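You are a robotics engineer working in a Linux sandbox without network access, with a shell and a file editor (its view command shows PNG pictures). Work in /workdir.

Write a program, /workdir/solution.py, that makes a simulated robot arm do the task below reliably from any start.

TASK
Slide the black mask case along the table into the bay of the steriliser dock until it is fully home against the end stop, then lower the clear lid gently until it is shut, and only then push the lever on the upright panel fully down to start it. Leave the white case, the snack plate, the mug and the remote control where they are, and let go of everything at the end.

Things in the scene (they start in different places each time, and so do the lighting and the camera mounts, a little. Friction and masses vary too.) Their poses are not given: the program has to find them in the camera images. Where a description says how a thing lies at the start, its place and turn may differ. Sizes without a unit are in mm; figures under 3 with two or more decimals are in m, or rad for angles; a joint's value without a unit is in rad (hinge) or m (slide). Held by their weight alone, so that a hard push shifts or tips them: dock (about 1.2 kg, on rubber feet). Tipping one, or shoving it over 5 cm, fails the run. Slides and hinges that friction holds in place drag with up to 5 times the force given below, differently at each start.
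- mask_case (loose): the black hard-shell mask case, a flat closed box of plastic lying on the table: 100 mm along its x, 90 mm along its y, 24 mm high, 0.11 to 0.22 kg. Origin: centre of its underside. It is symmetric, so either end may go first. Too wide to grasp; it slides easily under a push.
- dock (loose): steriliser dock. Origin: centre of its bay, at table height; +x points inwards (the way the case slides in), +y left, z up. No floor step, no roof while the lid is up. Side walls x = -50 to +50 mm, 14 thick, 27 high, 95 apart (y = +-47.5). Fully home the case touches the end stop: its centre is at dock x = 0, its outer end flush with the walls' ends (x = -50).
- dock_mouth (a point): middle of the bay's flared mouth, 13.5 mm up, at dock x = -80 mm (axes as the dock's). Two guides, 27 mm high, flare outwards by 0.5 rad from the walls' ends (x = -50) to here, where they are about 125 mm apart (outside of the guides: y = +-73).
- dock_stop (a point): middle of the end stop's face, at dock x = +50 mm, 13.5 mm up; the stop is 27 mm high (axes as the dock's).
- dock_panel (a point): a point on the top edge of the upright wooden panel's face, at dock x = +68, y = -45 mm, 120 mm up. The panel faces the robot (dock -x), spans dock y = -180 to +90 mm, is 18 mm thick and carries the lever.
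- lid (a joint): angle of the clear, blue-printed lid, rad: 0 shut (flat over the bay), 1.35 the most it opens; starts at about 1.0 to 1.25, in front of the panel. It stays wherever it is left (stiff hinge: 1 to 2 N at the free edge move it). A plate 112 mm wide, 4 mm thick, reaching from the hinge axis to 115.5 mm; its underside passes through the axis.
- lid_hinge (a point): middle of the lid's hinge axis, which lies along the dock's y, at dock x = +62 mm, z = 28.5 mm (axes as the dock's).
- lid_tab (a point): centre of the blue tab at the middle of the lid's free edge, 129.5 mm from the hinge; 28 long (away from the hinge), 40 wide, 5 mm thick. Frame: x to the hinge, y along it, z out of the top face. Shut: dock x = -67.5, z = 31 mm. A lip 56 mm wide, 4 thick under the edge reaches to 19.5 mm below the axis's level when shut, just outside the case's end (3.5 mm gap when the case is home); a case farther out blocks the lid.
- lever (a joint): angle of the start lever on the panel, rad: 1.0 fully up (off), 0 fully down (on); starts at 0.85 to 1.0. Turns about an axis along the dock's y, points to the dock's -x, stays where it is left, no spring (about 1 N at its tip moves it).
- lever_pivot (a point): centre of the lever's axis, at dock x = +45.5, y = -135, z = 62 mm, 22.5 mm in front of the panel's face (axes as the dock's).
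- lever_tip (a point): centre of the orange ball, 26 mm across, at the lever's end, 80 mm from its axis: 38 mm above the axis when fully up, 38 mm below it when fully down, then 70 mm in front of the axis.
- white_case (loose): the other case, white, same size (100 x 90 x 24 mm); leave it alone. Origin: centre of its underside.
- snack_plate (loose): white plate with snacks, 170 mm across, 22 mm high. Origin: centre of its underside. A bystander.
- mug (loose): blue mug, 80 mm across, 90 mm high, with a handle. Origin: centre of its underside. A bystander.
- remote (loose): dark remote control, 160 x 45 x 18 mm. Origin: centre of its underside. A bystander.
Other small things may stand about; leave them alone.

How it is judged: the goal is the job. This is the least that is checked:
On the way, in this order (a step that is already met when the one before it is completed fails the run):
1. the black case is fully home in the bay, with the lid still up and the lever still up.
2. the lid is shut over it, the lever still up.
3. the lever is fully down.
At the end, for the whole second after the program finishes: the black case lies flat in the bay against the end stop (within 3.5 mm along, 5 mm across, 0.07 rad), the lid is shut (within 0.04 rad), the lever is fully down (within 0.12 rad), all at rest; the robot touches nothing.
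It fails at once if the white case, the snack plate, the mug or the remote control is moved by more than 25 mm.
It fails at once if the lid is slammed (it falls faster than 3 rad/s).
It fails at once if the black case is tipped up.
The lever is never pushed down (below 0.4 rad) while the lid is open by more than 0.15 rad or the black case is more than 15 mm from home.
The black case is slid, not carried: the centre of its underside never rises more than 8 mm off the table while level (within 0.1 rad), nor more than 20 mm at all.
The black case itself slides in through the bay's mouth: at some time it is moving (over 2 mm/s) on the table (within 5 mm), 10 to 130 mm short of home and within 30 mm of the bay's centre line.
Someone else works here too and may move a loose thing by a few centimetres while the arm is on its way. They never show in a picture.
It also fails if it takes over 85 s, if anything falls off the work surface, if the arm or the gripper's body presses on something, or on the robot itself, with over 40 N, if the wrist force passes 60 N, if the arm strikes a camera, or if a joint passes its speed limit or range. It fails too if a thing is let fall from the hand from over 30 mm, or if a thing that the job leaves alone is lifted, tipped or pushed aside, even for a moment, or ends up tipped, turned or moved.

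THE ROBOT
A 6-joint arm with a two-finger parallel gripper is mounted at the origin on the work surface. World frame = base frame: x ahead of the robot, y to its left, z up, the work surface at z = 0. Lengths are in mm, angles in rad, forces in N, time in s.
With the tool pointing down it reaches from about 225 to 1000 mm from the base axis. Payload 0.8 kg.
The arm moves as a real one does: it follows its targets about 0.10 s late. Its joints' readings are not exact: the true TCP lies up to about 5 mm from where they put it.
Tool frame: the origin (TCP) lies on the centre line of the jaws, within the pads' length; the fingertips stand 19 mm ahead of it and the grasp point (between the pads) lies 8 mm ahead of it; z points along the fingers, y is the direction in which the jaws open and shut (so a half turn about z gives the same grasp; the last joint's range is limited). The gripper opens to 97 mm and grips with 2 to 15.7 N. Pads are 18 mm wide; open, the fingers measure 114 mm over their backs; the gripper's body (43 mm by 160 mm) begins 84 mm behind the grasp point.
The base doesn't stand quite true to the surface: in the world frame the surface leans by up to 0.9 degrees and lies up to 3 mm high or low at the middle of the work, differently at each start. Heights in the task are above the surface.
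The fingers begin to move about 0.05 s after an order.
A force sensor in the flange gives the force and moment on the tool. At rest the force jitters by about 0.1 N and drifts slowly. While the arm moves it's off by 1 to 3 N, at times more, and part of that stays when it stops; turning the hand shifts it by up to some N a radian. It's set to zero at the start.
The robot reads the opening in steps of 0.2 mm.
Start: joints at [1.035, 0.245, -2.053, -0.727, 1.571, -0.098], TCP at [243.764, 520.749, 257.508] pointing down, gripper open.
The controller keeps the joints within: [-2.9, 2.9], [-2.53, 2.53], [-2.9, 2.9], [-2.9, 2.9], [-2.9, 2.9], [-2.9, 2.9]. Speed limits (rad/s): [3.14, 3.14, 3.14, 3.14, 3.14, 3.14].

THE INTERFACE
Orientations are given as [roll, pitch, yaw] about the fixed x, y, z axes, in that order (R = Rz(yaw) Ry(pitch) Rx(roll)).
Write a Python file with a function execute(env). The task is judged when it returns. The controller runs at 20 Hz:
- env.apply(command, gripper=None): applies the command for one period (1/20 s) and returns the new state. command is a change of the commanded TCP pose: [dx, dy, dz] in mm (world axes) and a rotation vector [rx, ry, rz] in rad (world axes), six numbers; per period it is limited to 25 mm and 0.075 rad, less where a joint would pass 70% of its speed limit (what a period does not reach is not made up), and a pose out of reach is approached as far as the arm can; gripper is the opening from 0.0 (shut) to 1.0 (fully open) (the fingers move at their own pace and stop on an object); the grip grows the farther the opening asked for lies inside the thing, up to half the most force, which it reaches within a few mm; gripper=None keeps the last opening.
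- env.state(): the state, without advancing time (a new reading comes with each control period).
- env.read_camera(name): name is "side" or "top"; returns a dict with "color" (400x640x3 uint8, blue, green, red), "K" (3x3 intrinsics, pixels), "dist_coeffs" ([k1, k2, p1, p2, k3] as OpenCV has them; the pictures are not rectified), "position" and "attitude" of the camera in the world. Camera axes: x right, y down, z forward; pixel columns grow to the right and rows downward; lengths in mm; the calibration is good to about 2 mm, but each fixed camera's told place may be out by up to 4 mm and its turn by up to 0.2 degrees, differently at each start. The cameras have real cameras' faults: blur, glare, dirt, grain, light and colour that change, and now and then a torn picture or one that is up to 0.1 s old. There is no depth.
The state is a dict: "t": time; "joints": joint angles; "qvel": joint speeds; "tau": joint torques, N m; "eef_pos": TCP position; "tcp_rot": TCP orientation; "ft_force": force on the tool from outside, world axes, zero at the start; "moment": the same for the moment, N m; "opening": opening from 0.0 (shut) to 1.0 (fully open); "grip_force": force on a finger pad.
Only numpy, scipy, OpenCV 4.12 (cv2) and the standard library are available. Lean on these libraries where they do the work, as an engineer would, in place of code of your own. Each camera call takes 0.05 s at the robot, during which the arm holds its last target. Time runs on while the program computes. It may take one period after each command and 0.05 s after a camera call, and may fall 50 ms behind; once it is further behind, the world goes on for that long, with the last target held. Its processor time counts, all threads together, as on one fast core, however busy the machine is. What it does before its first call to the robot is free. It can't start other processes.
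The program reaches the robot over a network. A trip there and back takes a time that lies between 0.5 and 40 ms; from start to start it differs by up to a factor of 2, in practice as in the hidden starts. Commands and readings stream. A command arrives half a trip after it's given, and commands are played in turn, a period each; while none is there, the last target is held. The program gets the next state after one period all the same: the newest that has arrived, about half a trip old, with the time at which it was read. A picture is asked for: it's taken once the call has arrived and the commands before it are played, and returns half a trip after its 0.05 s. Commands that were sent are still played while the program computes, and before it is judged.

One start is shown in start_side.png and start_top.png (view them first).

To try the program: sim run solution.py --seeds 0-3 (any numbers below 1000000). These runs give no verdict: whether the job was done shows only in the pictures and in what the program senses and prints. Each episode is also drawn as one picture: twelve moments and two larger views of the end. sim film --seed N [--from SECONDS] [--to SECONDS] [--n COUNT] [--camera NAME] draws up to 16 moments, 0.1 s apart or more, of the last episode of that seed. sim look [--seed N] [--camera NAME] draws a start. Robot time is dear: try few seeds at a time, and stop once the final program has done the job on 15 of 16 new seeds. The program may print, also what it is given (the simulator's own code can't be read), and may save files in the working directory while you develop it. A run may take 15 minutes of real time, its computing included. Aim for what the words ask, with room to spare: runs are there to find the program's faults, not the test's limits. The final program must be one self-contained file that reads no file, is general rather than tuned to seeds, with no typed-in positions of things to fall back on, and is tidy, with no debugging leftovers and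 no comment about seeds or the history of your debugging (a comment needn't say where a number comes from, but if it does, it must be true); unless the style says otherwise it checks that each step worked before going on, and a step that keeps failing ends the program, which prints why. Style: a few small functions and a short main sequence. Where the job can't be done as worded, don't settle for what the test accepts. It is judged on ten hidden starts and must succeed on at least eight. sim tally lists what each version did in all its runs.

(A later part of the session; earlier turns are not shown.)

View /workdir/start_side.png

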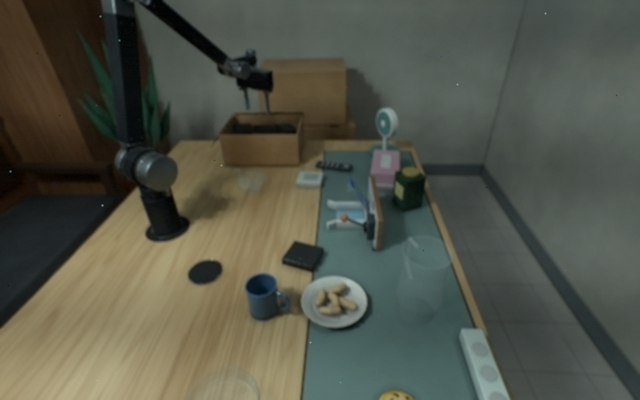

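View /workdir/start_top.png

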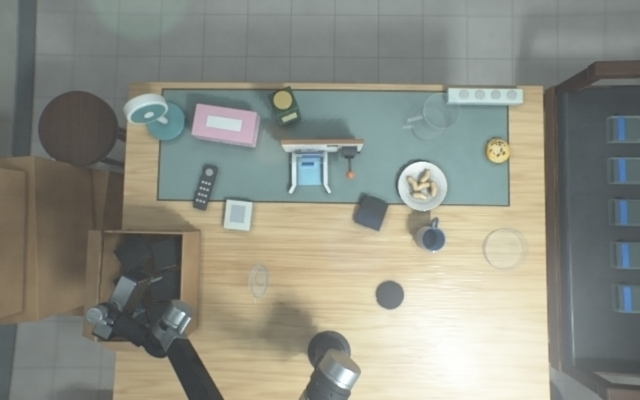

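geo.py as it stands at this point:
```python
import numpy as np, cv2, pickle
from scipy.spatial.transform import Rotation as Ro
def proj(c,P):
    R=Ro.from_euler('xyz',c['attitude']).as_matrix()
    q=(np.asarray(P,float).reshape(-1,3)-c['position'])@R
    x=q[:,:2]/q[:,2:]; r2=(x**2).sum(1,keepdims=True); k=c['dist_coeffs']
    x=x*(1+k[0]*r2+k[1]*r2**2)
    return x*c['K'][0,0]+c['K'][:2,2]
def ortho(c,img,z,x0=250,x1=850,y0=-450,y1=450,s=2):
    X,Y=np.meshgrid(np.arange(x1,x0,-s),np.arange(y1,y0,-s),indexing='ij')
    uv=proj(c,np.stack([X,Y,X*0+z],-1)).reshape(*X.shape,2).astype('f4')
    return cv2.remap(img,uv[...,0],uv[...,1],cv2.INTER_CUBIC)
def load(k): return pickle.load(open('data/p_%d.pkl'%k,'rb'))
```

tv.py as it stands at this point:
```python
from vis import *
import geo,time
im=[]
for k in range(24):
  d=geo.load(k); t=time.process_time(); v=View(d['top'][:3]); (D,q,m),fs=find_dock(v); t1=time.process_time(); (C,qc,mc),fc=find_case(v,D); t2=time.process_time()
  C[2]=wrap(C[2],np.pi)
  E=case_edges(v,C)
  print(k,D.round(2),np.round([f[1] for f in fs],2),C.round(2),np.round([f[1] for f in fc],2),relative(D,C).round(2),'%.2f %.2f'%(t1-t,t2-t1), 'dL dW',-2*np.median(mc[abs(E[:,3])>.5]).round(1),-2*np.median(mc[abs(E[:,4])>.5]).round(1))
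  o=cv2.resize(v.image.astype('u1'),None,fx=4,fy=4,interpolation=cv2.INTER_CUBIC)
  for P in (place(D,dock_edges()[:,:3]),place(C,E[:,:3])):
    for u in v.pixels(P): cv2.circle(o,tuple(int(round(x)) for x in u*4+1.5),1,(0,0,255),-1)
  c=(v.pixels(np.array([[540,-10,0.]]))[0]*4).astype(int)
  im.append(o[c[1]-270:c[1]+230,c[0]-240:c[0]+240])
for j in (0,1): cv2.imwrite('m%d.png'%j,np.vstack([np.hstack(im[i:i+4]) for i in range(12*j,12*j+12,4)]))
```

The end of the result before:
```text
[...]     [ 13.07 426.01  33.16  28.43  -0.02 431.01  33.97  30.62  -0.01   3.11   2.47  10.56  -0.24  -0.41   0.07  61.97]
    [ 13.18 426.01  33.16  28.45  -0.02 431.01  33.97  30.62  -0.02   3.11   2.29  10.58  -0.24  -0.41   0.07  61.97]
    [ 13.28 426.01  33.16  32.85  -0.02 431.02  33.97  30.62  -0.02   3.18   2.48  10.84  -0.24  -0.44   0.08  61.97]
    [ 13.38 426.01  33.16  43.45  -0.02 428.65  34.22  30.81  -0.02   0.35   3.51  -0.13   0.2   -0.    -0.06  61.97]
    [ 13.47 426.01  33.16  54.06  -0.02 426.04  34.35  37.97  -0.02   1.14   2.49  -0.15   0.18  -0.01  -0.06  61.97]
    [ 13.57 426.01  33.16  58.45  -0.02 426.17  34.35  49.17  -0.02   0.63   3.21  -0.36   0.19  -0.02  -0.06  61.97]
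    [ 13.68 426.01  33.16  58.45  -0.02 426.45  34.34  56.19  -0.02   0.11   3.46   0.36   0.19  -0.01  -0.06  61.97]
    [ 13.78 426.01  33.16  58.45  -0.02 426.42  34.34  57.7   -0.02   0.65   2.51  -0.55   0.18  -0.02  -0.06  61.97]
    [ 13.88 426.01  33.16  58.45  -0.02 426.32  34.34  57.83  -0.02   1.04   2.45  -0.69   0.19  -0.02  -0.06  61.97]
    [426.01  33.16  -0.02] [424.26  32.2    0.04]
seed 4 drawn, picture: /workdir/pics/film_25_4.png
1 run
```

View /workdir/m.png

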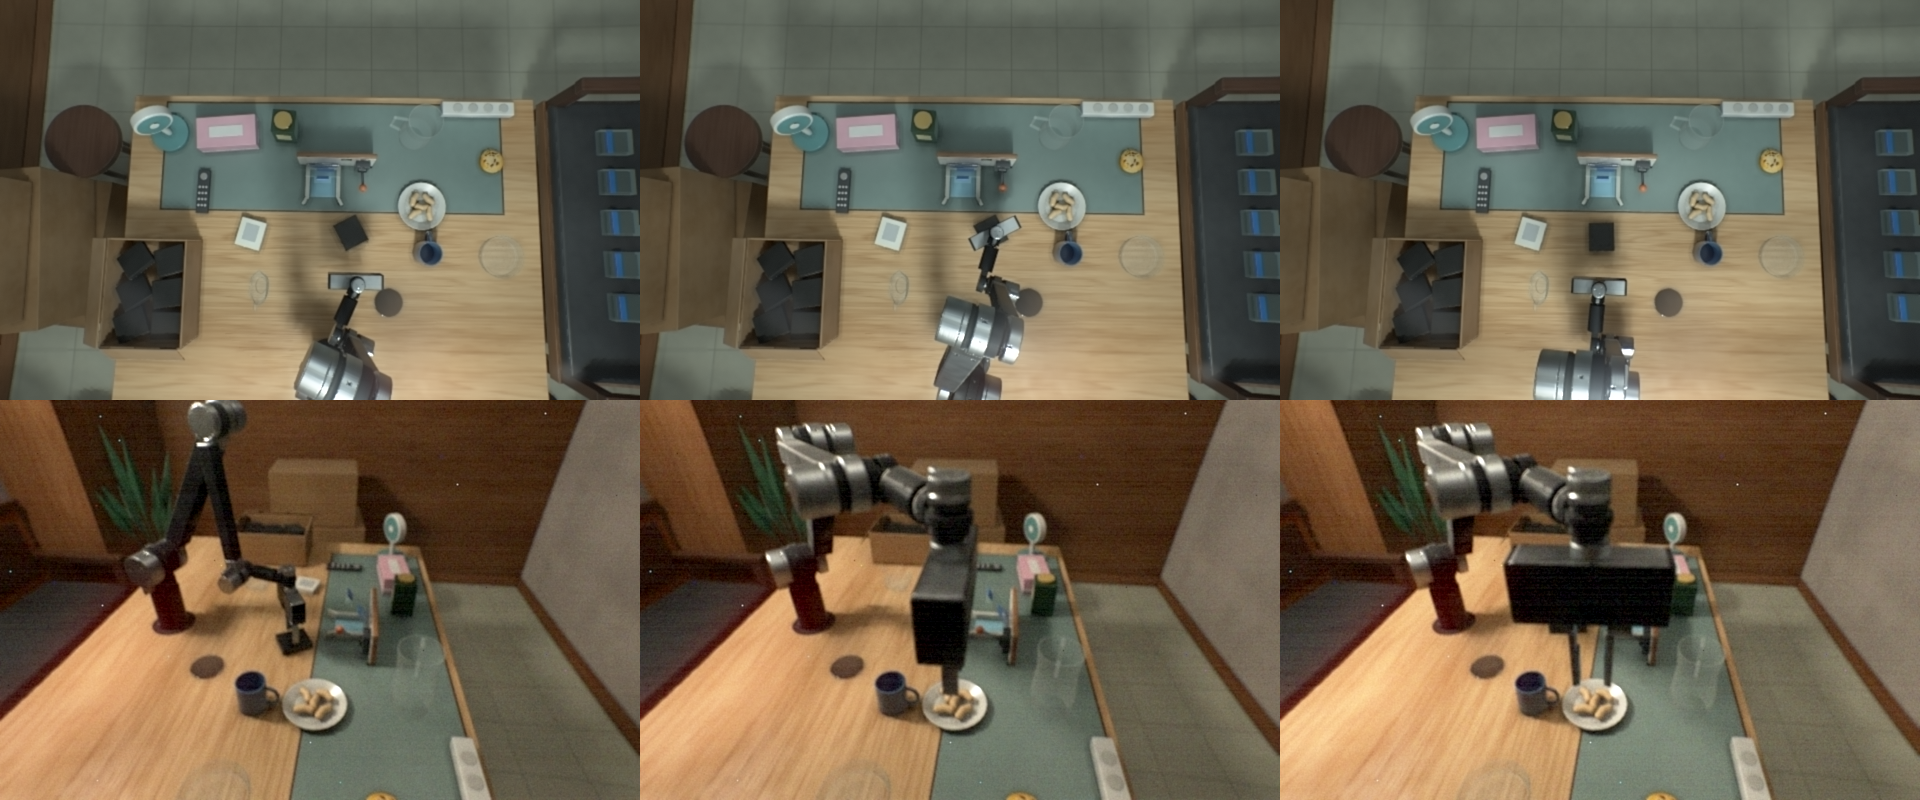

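```bash
cd /workdir; cat > solution.py <<'E'
"""Slide the black case into the steriliser dock, shut the lid, push the lever down.

The case is lined up with the bay by sliding it under two fingertips, then pushed home from behind.
A thing's pose is (x, y, yaw); a hand pose is (x, y, z, yaw) of the fingertips, pointing down.
Units: mm, rad, N, s.
"""
import cv2
import numpy as np
from scipy.optimize import least_squares
from scipy.spatial.transform import Rotation

cv2.setNumThreads(1)

DT = 0.05
TIP_AHEAD, PAD_HALF, MAX_GAP = 19.0, 9.0, 97.0
CASE_L, CASE_W, CASE_H = 100.0, 90.0, 24.0
WALL_H = 27.0
HINGE, TAB_RADIUS, TAB_THICK = (62.0, 0.0, 28.5), 129.5, 5.0
PIVOT, LEVER_LENGTH, BALL_RADIUS = (45.5, -135.0, 62.0), 80.0, 13.0

STAGE_X = -168.0    # dock x at which the case can turn clear of the guides
ENTERED_X = -85.0   # dock x beyond which the case's nose is between the walls
LOOK_BACK = 130.0   # how far behind a thing the hand waits so as not to hide it
LOW, HIGH = 65.0, 205.0   # fingertip heights that clear the cases, and the open lid
HOLD_FORCE = 10.0   # pressure on the case's top while sliding it
MAP_STEP = 3.0      # cell size of rectified pictures

# Weights on log (blue, green, red) that make a thing stand out from its surroundings.
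WHITE, BLACK, BROWN = (0, 0, 1), (-1 / 3, -1 / 3, -1 / 3), (-1, -1, 2)
ORANGE, BLUE = (-1, -0.5, 1.5), (1.5, -0.75, -0.75)


class Failure(Exception):
    """A step could not be done."""


# ---------------------------------------------------------------- geometry

def wrap(angle, period):
    return (angle + period / 2) % period - period / 2


def place(pose, points):
    """Points given in the frame of a pose, expressed in its parent frame."""
    out = np.array(points, float)
    c, s = np.cos(pose[2]), np.sin(pose[2])
    out[..., :2] = out[..., :2] @ [[c, s], [-s, c]] + pose[:2]
    return out


def relative(frame, pose):
    """A pose expressed in the frame of another."""
    return place([0, 0, -frame[2]], np.subtract(pose, frame))


def hand(frame, x, y, z, turn=0.0):
    """Hand pose given in the frame of a thing."""
    return np.r_[place(frame, [x, y, z]), frame[2] + turn]


def lid_point(angle, radius=TAB_RADIUS, above=TAB_THICK / 2):
    """Point on the lid's centre line, in the dock's frame."""
    c, s = np.cos(angle), np.sin(angle)
    return HINGE + np.array([above * s - radius * c, 0, above * c + radius * s])


def ball_point(angle):
    """Centre of the lever's ball, in the dock's frame."""
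    return PIVOT + LEVER_LENGTH * np.array([-np.cos(angle - 0.5), 0, np.sin(angle - 0.5)])


# ---------------------------------------------------------------- vision

class View:
    """The median of a few pictures from one camera, which drops torn ones and most grain."""

    def __init__(self, env, name):
        shots = [env.read_camera(name) for _ in range(3)]
        self.image = np.log(np.median([s["color"] for s in shots], axis=0) + 15).astype(np.float32)
        cam = shots[0]
        self.eye = np.asarray(cam["position"], float)
        self.rot = Rotation.from_euler("xyz", cam["attitude"]).as_matrix()
        self.K, self.dist = np.asarray(cam["K"], float), np.asarray(cam["dist_coeffs"], float)

    def colours(self, points):
        """Log colours seen at a 2-D array of world points."""
        local = (points.reshape(-1, 3) - self.eye) @ self.rot
        pixels = cv2.projectPoints(local, np.zeros(3), np.zeros(3), self.K, self.dist)[0]
        pixels = pixels.reshape(*points.shape[:2], 2).astype(np.float32)
        return cv2.remap(self.image, pixels, None, cv2.INTER_CUBIC, borderMode=cv2.BORDER_REPLICATE)


def grid(xs, ys, z):
    x, y = np.meshgrid(*(np.arange(lo, hi + 0.1, MAP_STEP) for lo, hi in (xs, ys)), indexing="ij")
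    return np.dstack([x, y, np.full_like(x, z)])


def best_matches(view, points, tint, template, yaws):
    """The three poses on a grid of points at which template(x, y) best matches the picture."""
    plane = view.colours(points) @ np.float32(tint)
    cells = grid((-120, 120), (-120, 120), 0)
    scores = []
    for yaw in yaws:
        local = place([0, 0, -yaw], cells)
        inside, outside = template(local[..., 0], local[..., 1])
        scores.append(cv2.filter2D(plane, -1, inside / inside.sum() - outside / outside.sum()))
    score, which = np.max(scores, axis=0), np.argmax(scores, axis=0)
    poses = []
    for _ in range(3):
        i = np.unravel_index(score.argmax(), score.shape)
        poses.append(np.array([*points[i][:2], yaws[which[i]]]))
        score[np.linalg.norm(points - points[i], axis=2) < 40] = -np.inf
    return poses


def outline(corners, z, tint):
    """Rows (point, outward normal, tint) along a line that runs anticlockwise round a thing."""
    rows = []
    for a, b in zip(corners, corners[1:]):
        length = np.linalg.norm(np.subtract(b, a))
        dx, dy = np.subtract(b, a) / length
        rows += [(a[0] + s * dx, a[1] + s * dy, z, dy, -dx, 0, *tint)
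                 for s in np.linspace(4, length - 4, int(length / 4))]
    return np.array(rows)


def fit_outline(view, pose, edges):
    """Refine a pose until the outline lies on the picture's edges. Returns (contrast, pose)."""
    for reach in (9.0, 5.0, 3.0):
        offsets = np.arange(-reach - 1, reach + 1.1, 0.5)
        base, normal = place(pose, edges[:, :3]), place([0, 0, pose[2]], edges[:, 3:6])
        colours = view.colours(base[:, None] + offsets[:, None] * normal[:, None])
        profile = cv2.GaussianBlur((colours * edges[:, None, 6:]).sum(axis=2), (0, 0), sigmaX=2, sigmaY=0.5)
        fall = profile[:, :-4] - profile[:, 4:]
        found, strength = offsets[2:-2][fall.argmax(axis=1)], fall.max(axis=1)
        weight = np.sqrt(np.clip(strength / max(np.median(strength), 1e-6), 0, 1))

        def misfit(p):
            return weight * (((place(p, edges[:, :3]) - base) * normal).sum(axis=1) - found)

        pose = least_squares(misfit, pose, loss="cauchy", f_scale=1.5, x_scale=[1, 1, 0.02]).x
    on_outline = np.clip(fall[:, fall.shape[1] // 2], 0.005, None)
    return np.exp(np.log(on_outline).mean()), pose


def dock_template(x, y):
    off_wall = np.abs(np.abs(y) - 54.5 - np.clip(-50 - x, 0, None) * np.tan(0.5))
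    along = (x > -82) & (x < 45)
    return along & (off_wall < 6), along & (off_wall > 10) & (off_wall < 22)


def dock_outline():
    """The walls with their guides, and the panel's top."""
    wall = np.array([(20, 61.5), (-53, 61.5), (-86, 74), (-80, 62.5), (-50, 47.5), (20, 47.5)])
    panel = [(86, -180), (86, 90), (68, 90), (68, -180), (86, -180)]
    return np.vstack([outline(wall, WALL_H, WHITE), outline(wall[::-1] * [1, -1], WALL_H, WHITE),
                      outline(panel, 120, BROWN)])


def find_dock(view):
    points = grid((350, 900), (-350, 350), WALL_H)
    guesses = best_matches(view, points, WHITE, dock_template, np.arange(-0.8, 0.81, 0.08))
    return max((fit_outline(view, g, dock_outline()) for g in guesses), key=lambda fit: fit[0])


def case_template(x, y):
    out = np.maximum(np.abs(x), np.abs(y)) - (CASE_L + CASE_W) / 4
    return (out < -3) & (out > -18), (out > 3) & (out < 15)


def case_outline(view, pose):
    """The case's silhouette: its top edges, but the lower edge of a side that faces the camera."""
    corners = np.array([(1, -1), (1, 1), (-1, 1), (-1, -1), (1, -1)]) * [CASE_L / 2, CASE_W / 2]
    edges = outline(corners, CASE_H, BLACK)
    eye = relative(pose, [*view.eye[:2], 0])
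    edges[((eye - edges[:, :3]) * edges[:, 3:6]).sum(axis=1) > 0, 2] = 0
    return edges


def find_case(view, dock):
    """Search in front of the dock, trying the long side both ways; a near tie goes to the smaller turn."""
    points = place(dock, grid((-360, 90), (-360, 360), CASE_H))
    fits = []
    for guess in best_matches(view, points, BLACK, case_template, np.arange(0, np.pi / 2, 0.1)):
        for turn in (0, np.pi / 2):
            pose = np.r_[guess[:2], dock[2] + wrap(guess[2] + turn, np.pi)]
            fits.append(fit_outline(view, pose, case_outline(view, pose)))
    return max(fits, key=lambda fit: fit[0] * (1 - 0.15 * np.sin(fit[1][2] - dock[2]) ** 2))


def locate(env, finder, name, *args):
    """Pose of a thing in the top camera; pictures are retaken while its outline is too faint."""
    for _ in range(4):
        contrast, pose = finder(View(env, "top"), *args)
        if contrast > 0.02:
            return pose
    raise Failure(f"cannot see the {name}")


def see_dock(env):
    return locate(env, find_dock, "dock")


def see_case(env, dock):
    return locate(env, find_case, "black case", dock)


def see_angle(env, dock, point_at, widest, tint):
    """Angle of the lid or lever: where along its swing both cameras see its coloured end."""
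    angles = np.arange(-0.1, widest + 0.05, 0.02)
    points = place(dock, [point_at(a) for a in angles])[:, None] + grid((-6, 6), (-6, 6), 0).reshape(-1, 3)
    seen = [(View(env, name).colours(points) @ tint).mean(axis=1) for name in ("top", "side")]
    return angles[np.argmax(np.sum(seen, axis=0))]


# ---------------------------------------------------------------- motion

class Arm:
    """Streams hand poses. Goals are in camera terms; `offset` is what touch has added to that."""

    def __init__(self, env):
        self.env, self.state = env, env.state()
        self.offset, self.zero = np.zeros(4), np.zeros(3)
        self.sent = self.tips()
        self.rot = Rotation.from_euler("xyz", self.state["tcp_rot"])

    @property
    def target(self):
        return self.sent - self.offset

    def tips(self):
        ahead = Rotation.from_euler("xyz", self.state["tcp_rot"]).apply([0, 0, TIP_AHEAD])
        return np.r_[self.state["eef_pos"] + ahead, self.state["tcp_rot"][2]] - self.offset

    def force(self):
        return self.state["ft_force"] - self.zero

    def step(self, pose, gap=None):
        pose = pose + self.offset
        rot = Rotation.from_euler("xyz", [np.pi, 0, pose[3]])
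        command = np.r_[(pose - self.sent)[:3], (rot * self.rot.inv()).as_rotvec()]
        self.state = self.env.apply(command, gripper=None if gap is None else gap / MAX_GAP)
        self.sent, self.rot = pose, rot

    def settle(self):
        """Hold still, out of contact, and zero the force reading."""
        forces = []
        for _ in range(7):
            self.step(self.target)
            forces.append(self.state["ft_force"])
        self.zero = np.mean(forces[-3:], axis=0)

    def line(self, goal, speed, turn_speed=0.7):
        """Poses, one per period, that lead straight to a goal with a smooth start and stop."""
        way = goal - self.target
        seconds = max(np.linalg.norm(way[:3]) / speed, abs(way[3]) / turn_speed, 0.25)
        phase = np.linspace(0, np.pi, int(seconds * np.pi / 2 / DT) + 2)[1:]
        return self.target + np.outer((1 - np.cos(phase)) / 2, way)

    def move(self, goal, speed=280.0, gap=None):
        for pose in self.line(goal, speed):
            self.step(pose, gap)

    def rise(self, height):
        self.move(np.r_[self.target[:2], height, self.target[3]], 150.0)

    def feel(self, goal, speed, limit):
        """Move steadily towards a goal. True if stopped by an opposing force above the limit."""
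        start, way = self.target, goal - self.target
        length = np.linalg.norm(way[:3])
        for share in np.linspace(0, 1, int(length / speed / DT) + 2)[1:]:
            self.step(start + share * way)
            if -self.force() @ way[:3] > limit * length:
                return True
        return False

    def sweep(self, poses, limit):
        """Follow a path in contact; returns the upward force met near its end, None if blocked."""
        forces = []
        for pose in poses:
            self.step(pose)
            forces.append(self.force())
            if np.linalg.norm(forces[-1]) > limit:
                return None
        return max(np.median(forces[-6:], axis=0)[2], 0.0)


# ---------------------------------------------------------------- the job

def stand_back(arm, frame, gap=None):
    """Wait behind a thing, where the cameras see past the hand."""
    goal = hand(frame, -LOOK_BACK, 0, LOW)
    goal[:2] *= max(1.0, 255.0 / np.linalg.norm(goal[:2]))
    height = max(arm.target[2], LOW)
    if arm.target[2] < LOW - 1:
        arm.rise(LOW)
    arm.move(np.r_[goal[:2], height, goal[3]], gap=gap)
    if height > LOW + 1:
        arm.move(goal)
    arm.settle()


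def slide_to_stage(arm, dock, case):
    """Press two fingertips on the case's top and slide it onto the bay's centre line."""
    arm.move(hand(case, 0, 0, LOW), gap=62)
    arm.move(hand(case, 0, 0, CASE_H + 16))
    arm.settle()
    if not arm.feel(hand(case, 0, 0, CASE_H - 13), 12.0, 4.0):
        return
    arm.offset[2] += arm.tips()[2] - CASE_H
    x, y, turn = relative(dock, case)
    stops = [hand(dock, STAGE_X, y, 0, turn)] if x > STAGE_X + 3 else []
    for stop in stops + [hand(dock, STAGE_X, 0, 0)]:
        stop[2] = arm.target[2]
        path = arm.line(stop, 70.0, 0.4)
        for pose in [arm.target] * 4 + list(path) + [stop] * 4:
            lift = np.clip(0.025 * (arm.force()[2] - HOLD_FORCE), -0.4, 0.4)
            arm.step(np.r_[pose[:2], arm.target[2] + lift, pose[3]])
            if np.linalg.norm(arm.force()[:2]) > 14:
                return


def push_home(arm, dock, case):
    """Push the case's end along the bay. Returns the fingertips' dock x if they met a stop."""
    x, y, _ = relative(dock, case)
    home = -CASE_L / 2 - PAD_HALF
    start = x + home - 20
    arm.move(hand(dock, start, y, LOW), gap=24)
    arm.move(hand(dock, start, y, CASE_H + 12))
    arm.settle()
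    if arm.feel(hand(dock, start, y, 9), 30.0, 6.0):
        return None
    arm.settle()
    stopped = (arm.feel(hand(dock, home - 14, 0, 9), 30.0, 6.0)
               or arm.feel(hand(dock, home + 16, 0, 9), 8.0, 5.0))
    reached = relative(dock, arm.tips()[[0, 1, 3]])[0] - home
    arm.move(arm.target - hand([0, 0, dock[2]], 20, 0, 0, -dock[2]), 60.0)
    return reached if stopped else None


def dock_the_case(env, arm):
    """Line the case up and push it home, looking again after every move."""
    dock = see_dock(env)
    case = see_case(env, dock)
    slid, reached = False, None
    for _ in range(9):
        stand_back(arm, np.r_[case[:2], dock[2]], gap=None if slid else 62)
        dock = see_dock(env)
        case = see_case(env, dock)
        x, y, turn = relative(dock, case)
        print(f"{env.state()['t']:5.1f} s: case {-x:.1f} mm from home, {y:.1f} mm aside, turned {turn:.2f} rad")
        if reached is not None and abs(reached) < 14 and np.hypot(x, y) < 5:
            arm.offset[:2] += place([0, 0, dock[2]], [reached, 0])
            return dock
        reached = None
        if slid and (abs(y) < 3 and abs(turn) < 0.06 or x > ENTERED_X and abs(y) < 10):
            reached = push_home(arm, dock, case)
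            case = dock if reached is not None else case
        else:
            slide_to_stage(arm, dock, case)
            case, slid = np.r_[place(dock, [STAGE_X, 0]), dock[2]], True
    raise Failure("the case does not go home")


def press_to_stop(arm, path, stop_height):
    """Follow a path that swings a part down, then press on. True if it stopped at the given height."""
    arm.settle()
    drag = arm.sweep(path, 25.0)
    if drag is None:
        return False
    goal = np.r_[arm.target[:2], stop_height - 14, arm.target[3]]
    return arm.feel(goal, 10.0, drag + 6.0) and arm.tips()[2] < stop_height + 6


def lower_lid(arm, dock):
    """Reach behind the tab and draw it down. The fingertips slip towards the hinge as they go,
    so that their friction holds the dock down."""
    angles = np.linspace(1.45, 0.1, 90)
    radii = np.interp(angles, [0.5, 1.25], [116.0, 132.0])
    path = [hand(dock, *lid_point(a, r, TAB_THICK) + [PAD_HALF, 0, 0]) for a, r in zip(angles, radii)]
    arm.rise(HIGH)
    arm.move(np.r_[path[0][:2], HIGH, dock[2]], gap=8)
    arm.move(path[0], 120.0)
    return press_to_stop(arm, path, HINGE[2] + TAB_THICK)


def lower_lever(arm, dock):
    """Cradle the top of the ball between the fingertips and follow it down."""
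    top = [0, 0, BALL_RADIUS - 2]
    path = [hand(dock, *ball_point(a) + top) for a in np.linspace(1.2, 0.15, 55)]
    path[0][:2] = path[1][:2] = hand(dock, *ball_point(1.0))[:2]
    arm.rise(path[0][2] + 20)
    arm.move(path[0] + [0, 0, 20, 0], gap=14)
    arm.move(path[0], 120.0)
    return press_to_stop(arm, path, (ball_point(0) + top)[2])


def swing_down(env, arm, dock, name, lower, point_at, widest, tint):
    """Lower the lid or the lever until touch and the cameras agree that it is down."""
    for _ in range(3):
        felt = lower(arm, dock)
        arm.rise(max(arm.target[2] + 35, LOW))
        arm.move(hand(dock, -LOOK_BACK - 20, 0, arm.target[2]))
        arm.settle()
        dock = see_dock(env)
        angle = see_angle(env, dock, point_at, widest, tint)
        print(f"{env.state()['t']:5.1f} s: {name} seen at {angle:.2f} rad, stop felt: {felt}")
        if felt and angle < 0.2:
            return dock
    raise Failure(f"the {name} does not go fully down")


def execute(env):
    arm = Arm(env)
    try:
        dock = dock_the_case(env, arm)
        dock = swing_down(env, arm, dock, "lid", lower_lid, lid_point, 1.35, BLUE)
        swing_down(env, arm, dock, "lever", lower_lever, ball_point, 1.0, ORANGE)
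        print("done")
    except Failure as why:
        print("giving up:", why)
E
cat > tv.py <<'E'
import numpy as np; np.set_printoptions(suppress=True,linewidth=200)
import solution as S
from solution import *
import geo,time
class Env:
    def __init__(s,d): s.d=d; s.i=0
    def read_camera(s,n): s.i+=1; return s.d[n][s.i%3]
fo=S.fit_outline; L=[]
def f(*a):
    r=fo(*a); L.append(r[0]); return r
S.fit_outline=f
for k in range(24):
  e=Env(geo.load(k)); L.clear(); t=time.process_time(); D=see_dock(e); C=see_case(e,D); t=time.process_time()-t
  print(k,D.round(2),C.round(2),(np.array(L)*1000).astype(int),'%.2f'%t, see_angle(e,D,lid_point,1.35,BLUE).round(2),see_angle(e,D,ball_point,1.0,ORANGE).round(2))
E
OMP_NUM_THREADS=1 OPENBLAS_NUM_THREADS=1 python3 tv.py
```

```text
0 [635.82 -52.69  -0.05] [460.11 120.28   0.32] [123  17  13  28  23  60  28  52  30] 2.99 1.12 0.9
1 [645.33  83.84  -0.04] [426.28  31.16  -0.22] [120  16  11  45 158  17  13  29  35] 0.89 1.02 0.78
2 [647.89 -45.19  -0.01] [478.17 -86.44  -0.53] [121  16  13  43 147  11  16  13  18] 0.57 1.22 0.82
3 [644.07 -20.04   0.08] [484.77  83.58  -0.44] [102  13  15  44 121  25  29  15  16] 0.59 1.0 0.84
4 [621.15  29.24  -0.02] [441.78 -71.17   0.48] [112  14   9 131  28  31  22  19  13] 0.72 1.0 0.92
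5 [622.13  90.17  -0.07] [420.94 -59.5   -0.68] [110  24  11  49 127  33  32  47  33] 0.90 1.18 0.84
6 [650.69 110.48  -0.13] [468.37 108.95  -0.11] [117  17  10 135  42  25  14  25  23] 0.78 1.04 1.0
7 [605.71 102.71  -0.1 ] [437.03  58.17  -0.17] [100  11  14  24  28  46 127  21  19] 0.61 1.16 0.82
8 [645.5   -4.36  -0.12] [486.38  13.75  -0.24] [121  15  11  48  98  28  43  10  10] 0.69 1.06 0.78
9 [658.85 -38.97  -0.12] [463.32  62.16  -0.19] [103  16  10  53 117  16  18  34  20] 0.62 1.14 0.84
10 [628.3  -20.58  -0.11] [425.84 -95.8    0.31] [131  16  13 142  44  21  25  44  41] 0.66 1.02 0.88
11 [633.46 -97.96  -0.01] [469.34 133.85   0.13] [79  7 12 97 26 21 11 17  9] 0.92 1.06 0.88
12 [610.2   95.13  -0.09] [ 400.28 -108.15    0.16] [123  11  15  64  52  11  18  15  12] 0.80 1.1 0.82
13 [623.18  29.75  -0.  ] [425.85  26.46   0.39] [86 14  9 71 35 24 28 29 32] 0.58 1.06 0.9
14 [612.63 -17.67   0.1 ] [449.05 -11.     0.2 ] [92 15 12 86 36 25 33 24 25] 0.89 1.18 0.84
15 [617.9    6.38  -0.01] [464.39  -3.22  -0.24] [107  15  12  38  72  27  24  33  33] 0.67 1.06 0.86
16 [606.88 -51.33   0.04] [412.73 -94.96  -0.  ] [130  16  15  54  79  18  17  18  18] 1.19 1.22 0.88
17 [627.99  15.93   0.12] [421.89 -83.34  -0.15] [121  17  12  50 131  28  19  44  35] 0.60 1.04 0.82
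18 [657.37  45.42  -0.13] [467.67  40.98   0.  ] [107  13   7 145  31   9  10  43  18] 0.77 1.18 0.88
19 [588.03  88.17   0.02] [ 435.24 -107.81   -0.56] [113  16  13  49  87  16  12  29  35] 0.83 1.06 0.9
20 [645.65 -42.24  -0.1 ] [473.72 -32.98  -0.15] [118  16  12  64  91  29  25  15  16] 0.73 1.12 0.86
21 [614.48  33.18  -0.12] [445.32 108.23  -0.25] [120  14  10  43  86  15   9  14  25] 0.75 1.02 0.74
22 [587.7  -81.72   0.06] [448.31 111.12   0.13] [114  14  11  53  42  48  27  43  30] 0.67 1.2 0.94
23 [651.53   6.04  -0.01] [455.46  12.46  -0.01] [ 95  15   8  43 153  41  49  42  42] 0.70 0.98 0.92
```

```bash
cd /workdir; cat > tv2.py <<'E'
import numpy as np; np.set_printoptions(suppress=True,linewidth=200)
import solution as S
from solution import *
import geo,time
class Env:
    def __init__(s,d): s.d=d; s.i=0
    def read_camera(s,n): s.i+=1; return s.d[n][s.i%3]
S.MAP_STEP=3
def g(x0,x1,y0,y1,z,s):
    X,Y=np.meshgrid(np.arange(x1,x0,-s),np.arange(y1,y0,-s),indexing='ij'); return np.dstack([X,Y,X*0+z])
A=[];B=[];Cs=[]
for k in range(24):
  e=Env(geo.load(k)); v=View(e,'top'); D=see_dock(e); C=see_case(e,D)
  E=dock_outline(); W=E[E[:,2]<100]; D2=fit_outline(v,D,W)[1]; print(k,relative(D,D2).round(3))
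  A.append(np.exp(v.colours(place(D,g(-110,110,-200,110,27,1/3))))-15); B.append(np.exp(v.colours(place(D,g(-110,110,-200,110,120,1/3))))-15)
  o=np.clip(np.exp(v.colours(place(C,g(-75,75,-75,75,24,.5))))-15,0,255).astype('u1'); 
  for p in ((60,50),(240,50),(60,250),(240,250)): cv2.circle(o,p,2,(0,0,255),-1)
  cv2.putText(o,str(k),(5,20),0,.7,(0,0,255),2);Cs.append(o)
a=np.mean(A,0).astype('u1');b=np.mean(B,0).astype('u1')
for p in E: cv2.circle(a if p[2]<100 else b,(int((110-p[1])*3),int((110-p[0])*3)),1,(0,0,255),-1)
cv2.imwrite('m.png',np.hstack([a,b]))
cv2.imwrite('m2.png',np.vstack([np.hstack(Cs[i:i+6]) for i in range(0,24,6)]))
E
python3 tv2.py
```

View /workdir/m.png

View /workdir/m2.png

```text
0 [-2.778  0.043 -0.003]
1 [-3.449 -0.208 -0.006]
2 [-1.642 -0.159  0.004]
3 [-0.484  0.293  0.017]
4 [-3.23  -0.037  0.002]
5 [-1.538  0.004  0.002]
6 [-3.034 -0.049  0.001]
7 [-0.697 -0.031  0.005]
8 [-2.373  0.032  0.003]
9 [-3.689 -0.098 -0.003]
10 [-3.487 -0.116 -0.007]
11 [-2.26   0.376  0.003]
12 [-0.157 -0.203 -0.01 ]
13 [-0.978 -0.216 -0.003]
14 [1.478 0.39  0.005]
15 [-0.571  0.06  -0.001]
16 [-2.498  0.196  0.007]
17 [-2.632 -0.007 -0.006]
18 [-2.84  -0.094 -0.001]
19 [-0.644  0.168 -0.001]
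20 [-2.529  0.081  0.006]
21 [-2.42  -0.099 -0.   ]
22 [-0.965 -0.078 -0.003]
23 [-0.797 -0.168 -0.006]
```

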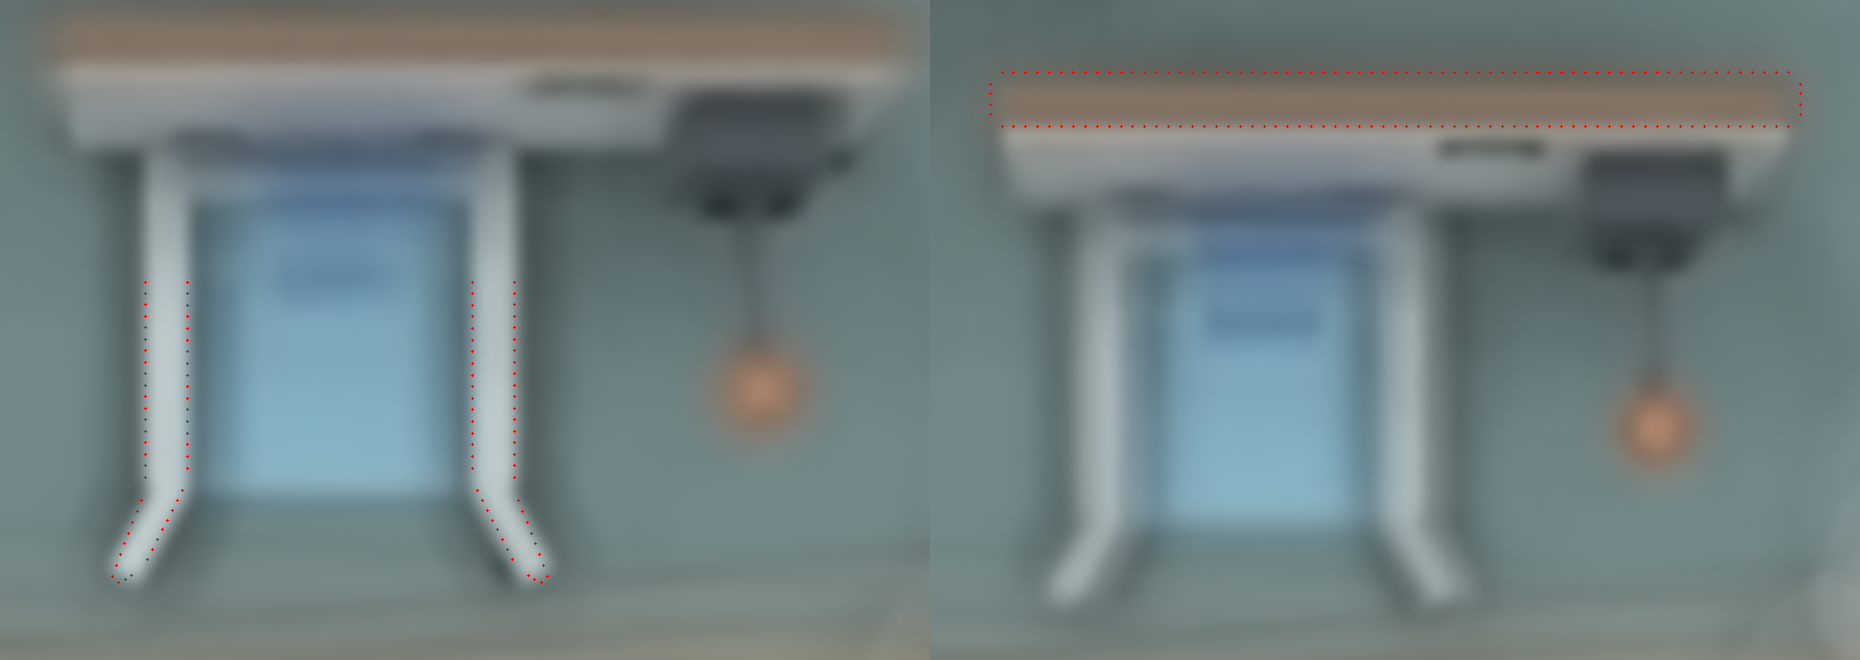

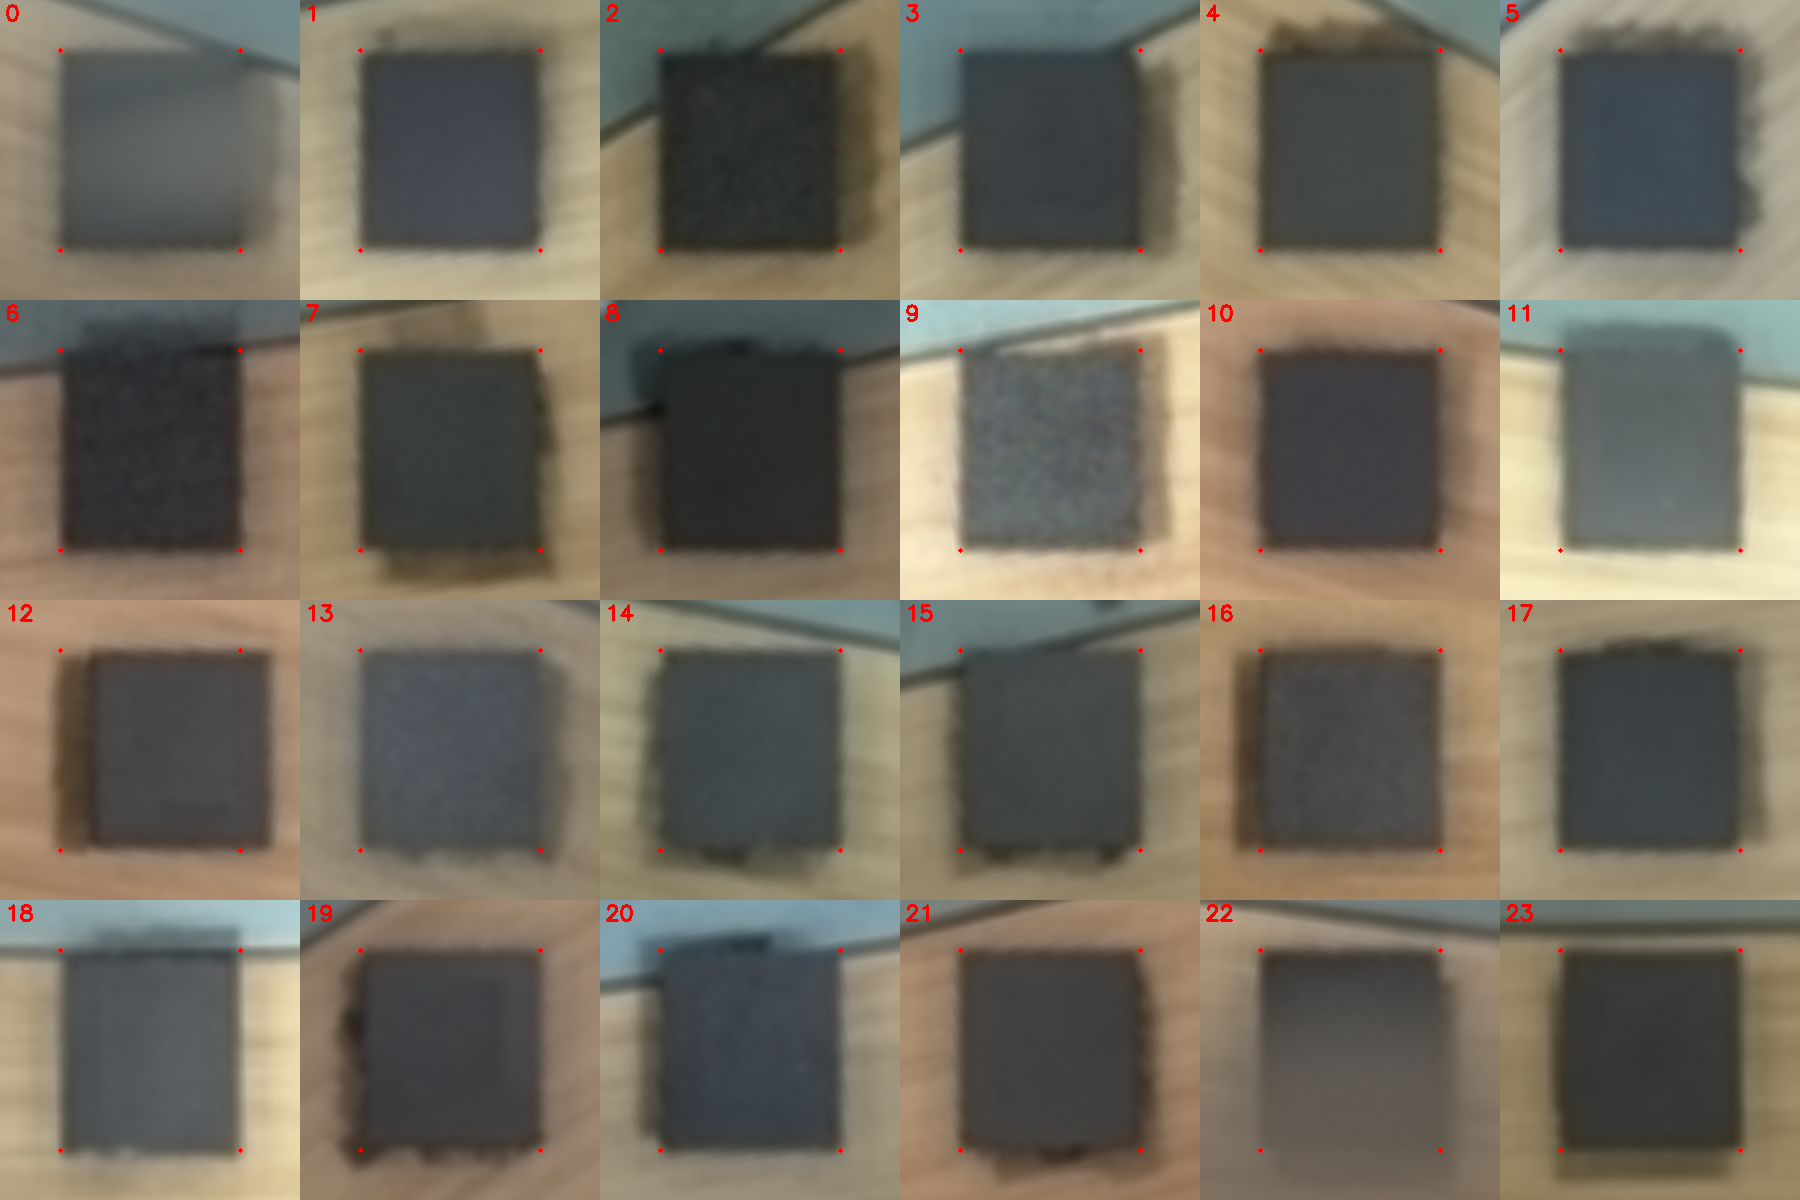

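```bash
cd /workdir; python3 - <<'E'
s=open('solution.py').read()
a=s.index('def fit_outline'); b=s.index('def dock_template')
s=s[:a]+'''def fit_outline(view, pose, edges, hue_weight=0.0):
    """Shift and turn an outline, coarse to fine, onto the picture's edges. Returns (contrast, pose).
    A change of hue counts as an edge with the given weight: a shadow's border has little of it."""
    offsets = np.arange(-25, 25.1, 0.5)
    x, y, _, nx, ny = edges[:, :5].T
    leverage = np.array([nx, ny, x * ny - y * nx])
    arm = np.abs(leverage[2]).max()
    trials = np.mgrid[-6:7, -6:7, -3:4].reshape(3, -1).T / [1, 1, arm]
    for cell in (2.0, 0.8, 0.3):
        base, normal = place(pose, edges[:, :3]), place([0, 0, pose[2]], edges[:, 3:6])
        colours = view.colours(base[:, None] + offsets[:, None] * normal[:, None])
        colours = cv2.GaussianBlur(colours, (0, 0), sigmaX=1.5 + cell, sigmaY=0.7)
        fall = -4 * np.gradient(colours, axis=1)
        strength = (fall * edges[:, None, 6:]).sum(axis=2) + hue_weight * np.abs(fall[..., 2] - fall[..., 0])
        merit = np.log(np.clip(strength, 0, None) + 0.02)
        columns = (cell * trials @ leverage - offsets[0]) / 0.5
        rows = np.broadcast_to(np.arange(len(edges)), columns.shape)
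        scores = cv2.remap(np.float32(merit), np.float32(columns), np.float32(rows), cv2.INTER_LINEAR).mean(axis=1)
        pose = place(pose, cell * trials[scores.argmax()]) + [0, 0, pose[2]]
    return np.exp(scores.max()) - 0.02, pose


'''+s[b:]
s=s.replace("from scipy.optimize import least_squares\n","")
s=s.replace("panel = [(86, -180), (86, 90), (68, 90), (68, -180), (86, -180)]","panel = [(84, -178), (84, 88), (70, 88), (70, -178), (84, -178)]")
s=s.replace("and the panel's top.","and the brown band that shows on the panel's top.")
s=s.replace("case_outline(view, pose)))","case_outline(view, pose), 1.5))")
s=s.replace("(-1 / 3, -1 / 3, -1 / 3)","(0, -0.5, -0.5)")
open('solution.py','w').write(s)
E
sed -i 's/r=fo(\*a); L.append(r\[0\])/r=fo(*a); L.append(r[0]); P.append(r[1])/; s/L=\[\]/L=[];P=[]/; s/L.clear();/L.clear(); P.clear();/' tv.py
cat >> tv.py <<'E'
  o=sorted([(L[i],i) for i in range(3,9) if np.linalg.norm(P[i][:2]-C[:2])>30])[-1]; print('      wrong',relative(D,P[o[1]]).round(0),round(o[0]*1000))
E
OMP_NUM_THREADS=1 OPENBLAS_NUM_THREADS=1 python3 tv.py; python3 tv2.py
```

View /workdir/m2.png

```text
0 [635.23 -52.48  -0.05] [460.15 120.44   0.33] [126  32  18  98  65  54  78  65  66] 0.72 1.12 0.92
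      wrong [-219. -272.   -2.] 79
1 [644.77  84.2   -0.04] [426.03  31.27  -0.22] [124  29  18 105 201  79  74  41  31] 0.75 1.04 0.78
      wrong [19. -0.  0.] 80
2 [646.91 -44.89  -0.  ] [477.87 -86.24  -0.53] [122  30  19 107 177  72  87  74  58] 0.57 1.24 0.82
      wrong [-212. -342.   -0.] 87
3 [644.27 -19.67   0.09] [484.85  83.83  -0.44] [110  27  27  80 159  85  94  32  35] 0.66 1.0 0.8
      wrong [-225. -309.    0.] 95
4 [620.99  29.2   -0.02] [442.04 -71.02   0.48] [112  25  14 168  87  70  62  64  78] 0.73 1.0 0.92
      wrong [11. -1. -2.] 79
5 [621.99  90.84  -0.07] [420.96 -59.6   -0.68] [116  35  22 111 191  73  76 117  78] 0.73 1.18 0.84
      wrong [15. -1.  0.] 118
6 [651.33 110.3   -0.14] [469.53 109.01  -0.11] [104  27  11 163  81  43  47  36  24] 0.70 1.04 1.0
      wrong [-133.  -26.    0.] 44
7 [604.2  103.07  -0.09] [437.08  57.98  -0.16] [ 97  18  24  72  73 105 175  43  41] 0.67 1.18 0.84
      wrong [-367. -346.   -1.] 73
8 [644.85  -4.59  -0.12] [487.66  14.41  -0.23] [119  27  21  94 136  75  79  98  78] 0.72 1.06 0.8
      wrong [16.  0. -0.] 98
9 [658.13 -38.86  -0.13] [462.79  62.06  -0.18] [102  29  15  46  45 107 158 109  80] 0.79 1.16 0.86
      wrong [-183. -318.    0.] 110
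10 [627.7  -20.13  -0.11] [425.86 -95.53   0.31] [125  28  19 177 107  73  62 111  81] 0.75 1.02 0.88
      wrong [15. -0.  0.] 112
11 [632.2  -98.3   -0.01] [469.86 133.82   0.14] [ 79   6  18 129  65  44  40  30  28] 0.77 1.06 0.9
      wrong [-205.  226.    0.] 31
12 [609.99  94.91  -0.1 ] [ 402.77 -123.32    0.15] [134  34  26 166 131  45  66  24  18] 0.75 1.1 0.82
      wrong [-366. -336.   -0.] 66
13 [623.21  29.81  -0.01] [425.94  26.29   0.4 ] [ 91  23  10 128  78  90  89  56  60] 0.78 1.06 0.9
      wrong [-252. -355.   -0.] 90
14 [613.95 -16.97   0.11] [448.36 -10.83   0.21] [ 97  27  24 153 100  61  84  57  56] 0.67 1.18 0.8
      wrong [-204. -299.    0.] 84
15 [617.79   6.19  -0.02] [464.74  -3.16  -0.24] [113  26  29  71 119  33  46  63  66] 0.75 1.06 0.86
      wrong [  16. -113.   -2.] 67
16 [606.23 -51.83   0.04] [412.74 -93.32  -0.02] [129  27  31 135 147  61  73  61  65] 0.70 1.22 0.88
      wrong [-237. -292.   -1.] 74
17 [627.51  16.21   0.12] [422.23 -83.13  -0.14] [125  27  20 116 184 122  75  66  66] 0.68 1.04 0.84
      wrong [15.  0.  0.] 123
18 [656.95  45.36  -0.13] [467.85  41.13   0.  ] [104  22   8 180  72  17  18  29  32] 0.66 1.18 0.88
      wrong [-139.  337.   -1.] 33
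19 [587.5   88.01   0.02] [ 435.49 -107.41   -0.55] [114  24  19 103 148  61  74  25  20] 0.59 1.08 0.92
      wrong [  37. -112.   -2.] 74
20 [645.23 -42.41  -0.1 ] [475.88 -33.34  -0.16] [119  28  30 107 150  40  43  65  59] 0.69 1.12 0.84
      wrong [-234. -297.    1.] 66
21 [613.17  33.44  -0.12] [444.47 108.09  -0.25] [121  30  12 101 153  52  32  37  49] 0.83 1.04 0.76
      wrong [-360. -281.    0.] 53
22 [586.95 -81.78   0.06] [619.38 -81.22   0.05] [118  34  15  79  65 103  70  55  72] 0.76 1.2 0.96
      wrong [-126.  201.    0.] 79
23 [650.8    6.2   -0.01] [455.65  12.29  -0.  ] [100  25  12 184 100  63  77  88  87] 0.79 0.98 0.92
      wrong [23. -0.  0.] 89
0 [-1.4 -0.   0. ]
1 [-2.3   -0.3   -0.006]
2 [0. 0. 0.]
3 [0.198 0.295 0.008]
4 [-2.8 -0.   0. ]
5 [-1.2   -0.3   -0.003]
6 [-3.2  0.   0. ]
7 [ 1.8    0.    -0.003]
8 [-1.2  0.   0. ]
9 [-2.  0.  0.]
10 [-2.6   -0.3   -0.006]
11 [0. 0. 0.]
12 [0.8 0.  0. ]
13 [-0.8  0.   0. ]
14 [0.8 0.  0. ]
15 [0. 0. 0.]
16 [-0.8  0.   0. ]
17 [-1.2  0.   0. ]
18 [-1.4    0.    -0.003]
19 [ 1.    -0.    -0.003]
20 [-2.  0.  0.]
21 [0. 0. 0.]
22 [ 0.8 -0.   0. ]
23 [0.8 0.  0. ]
```

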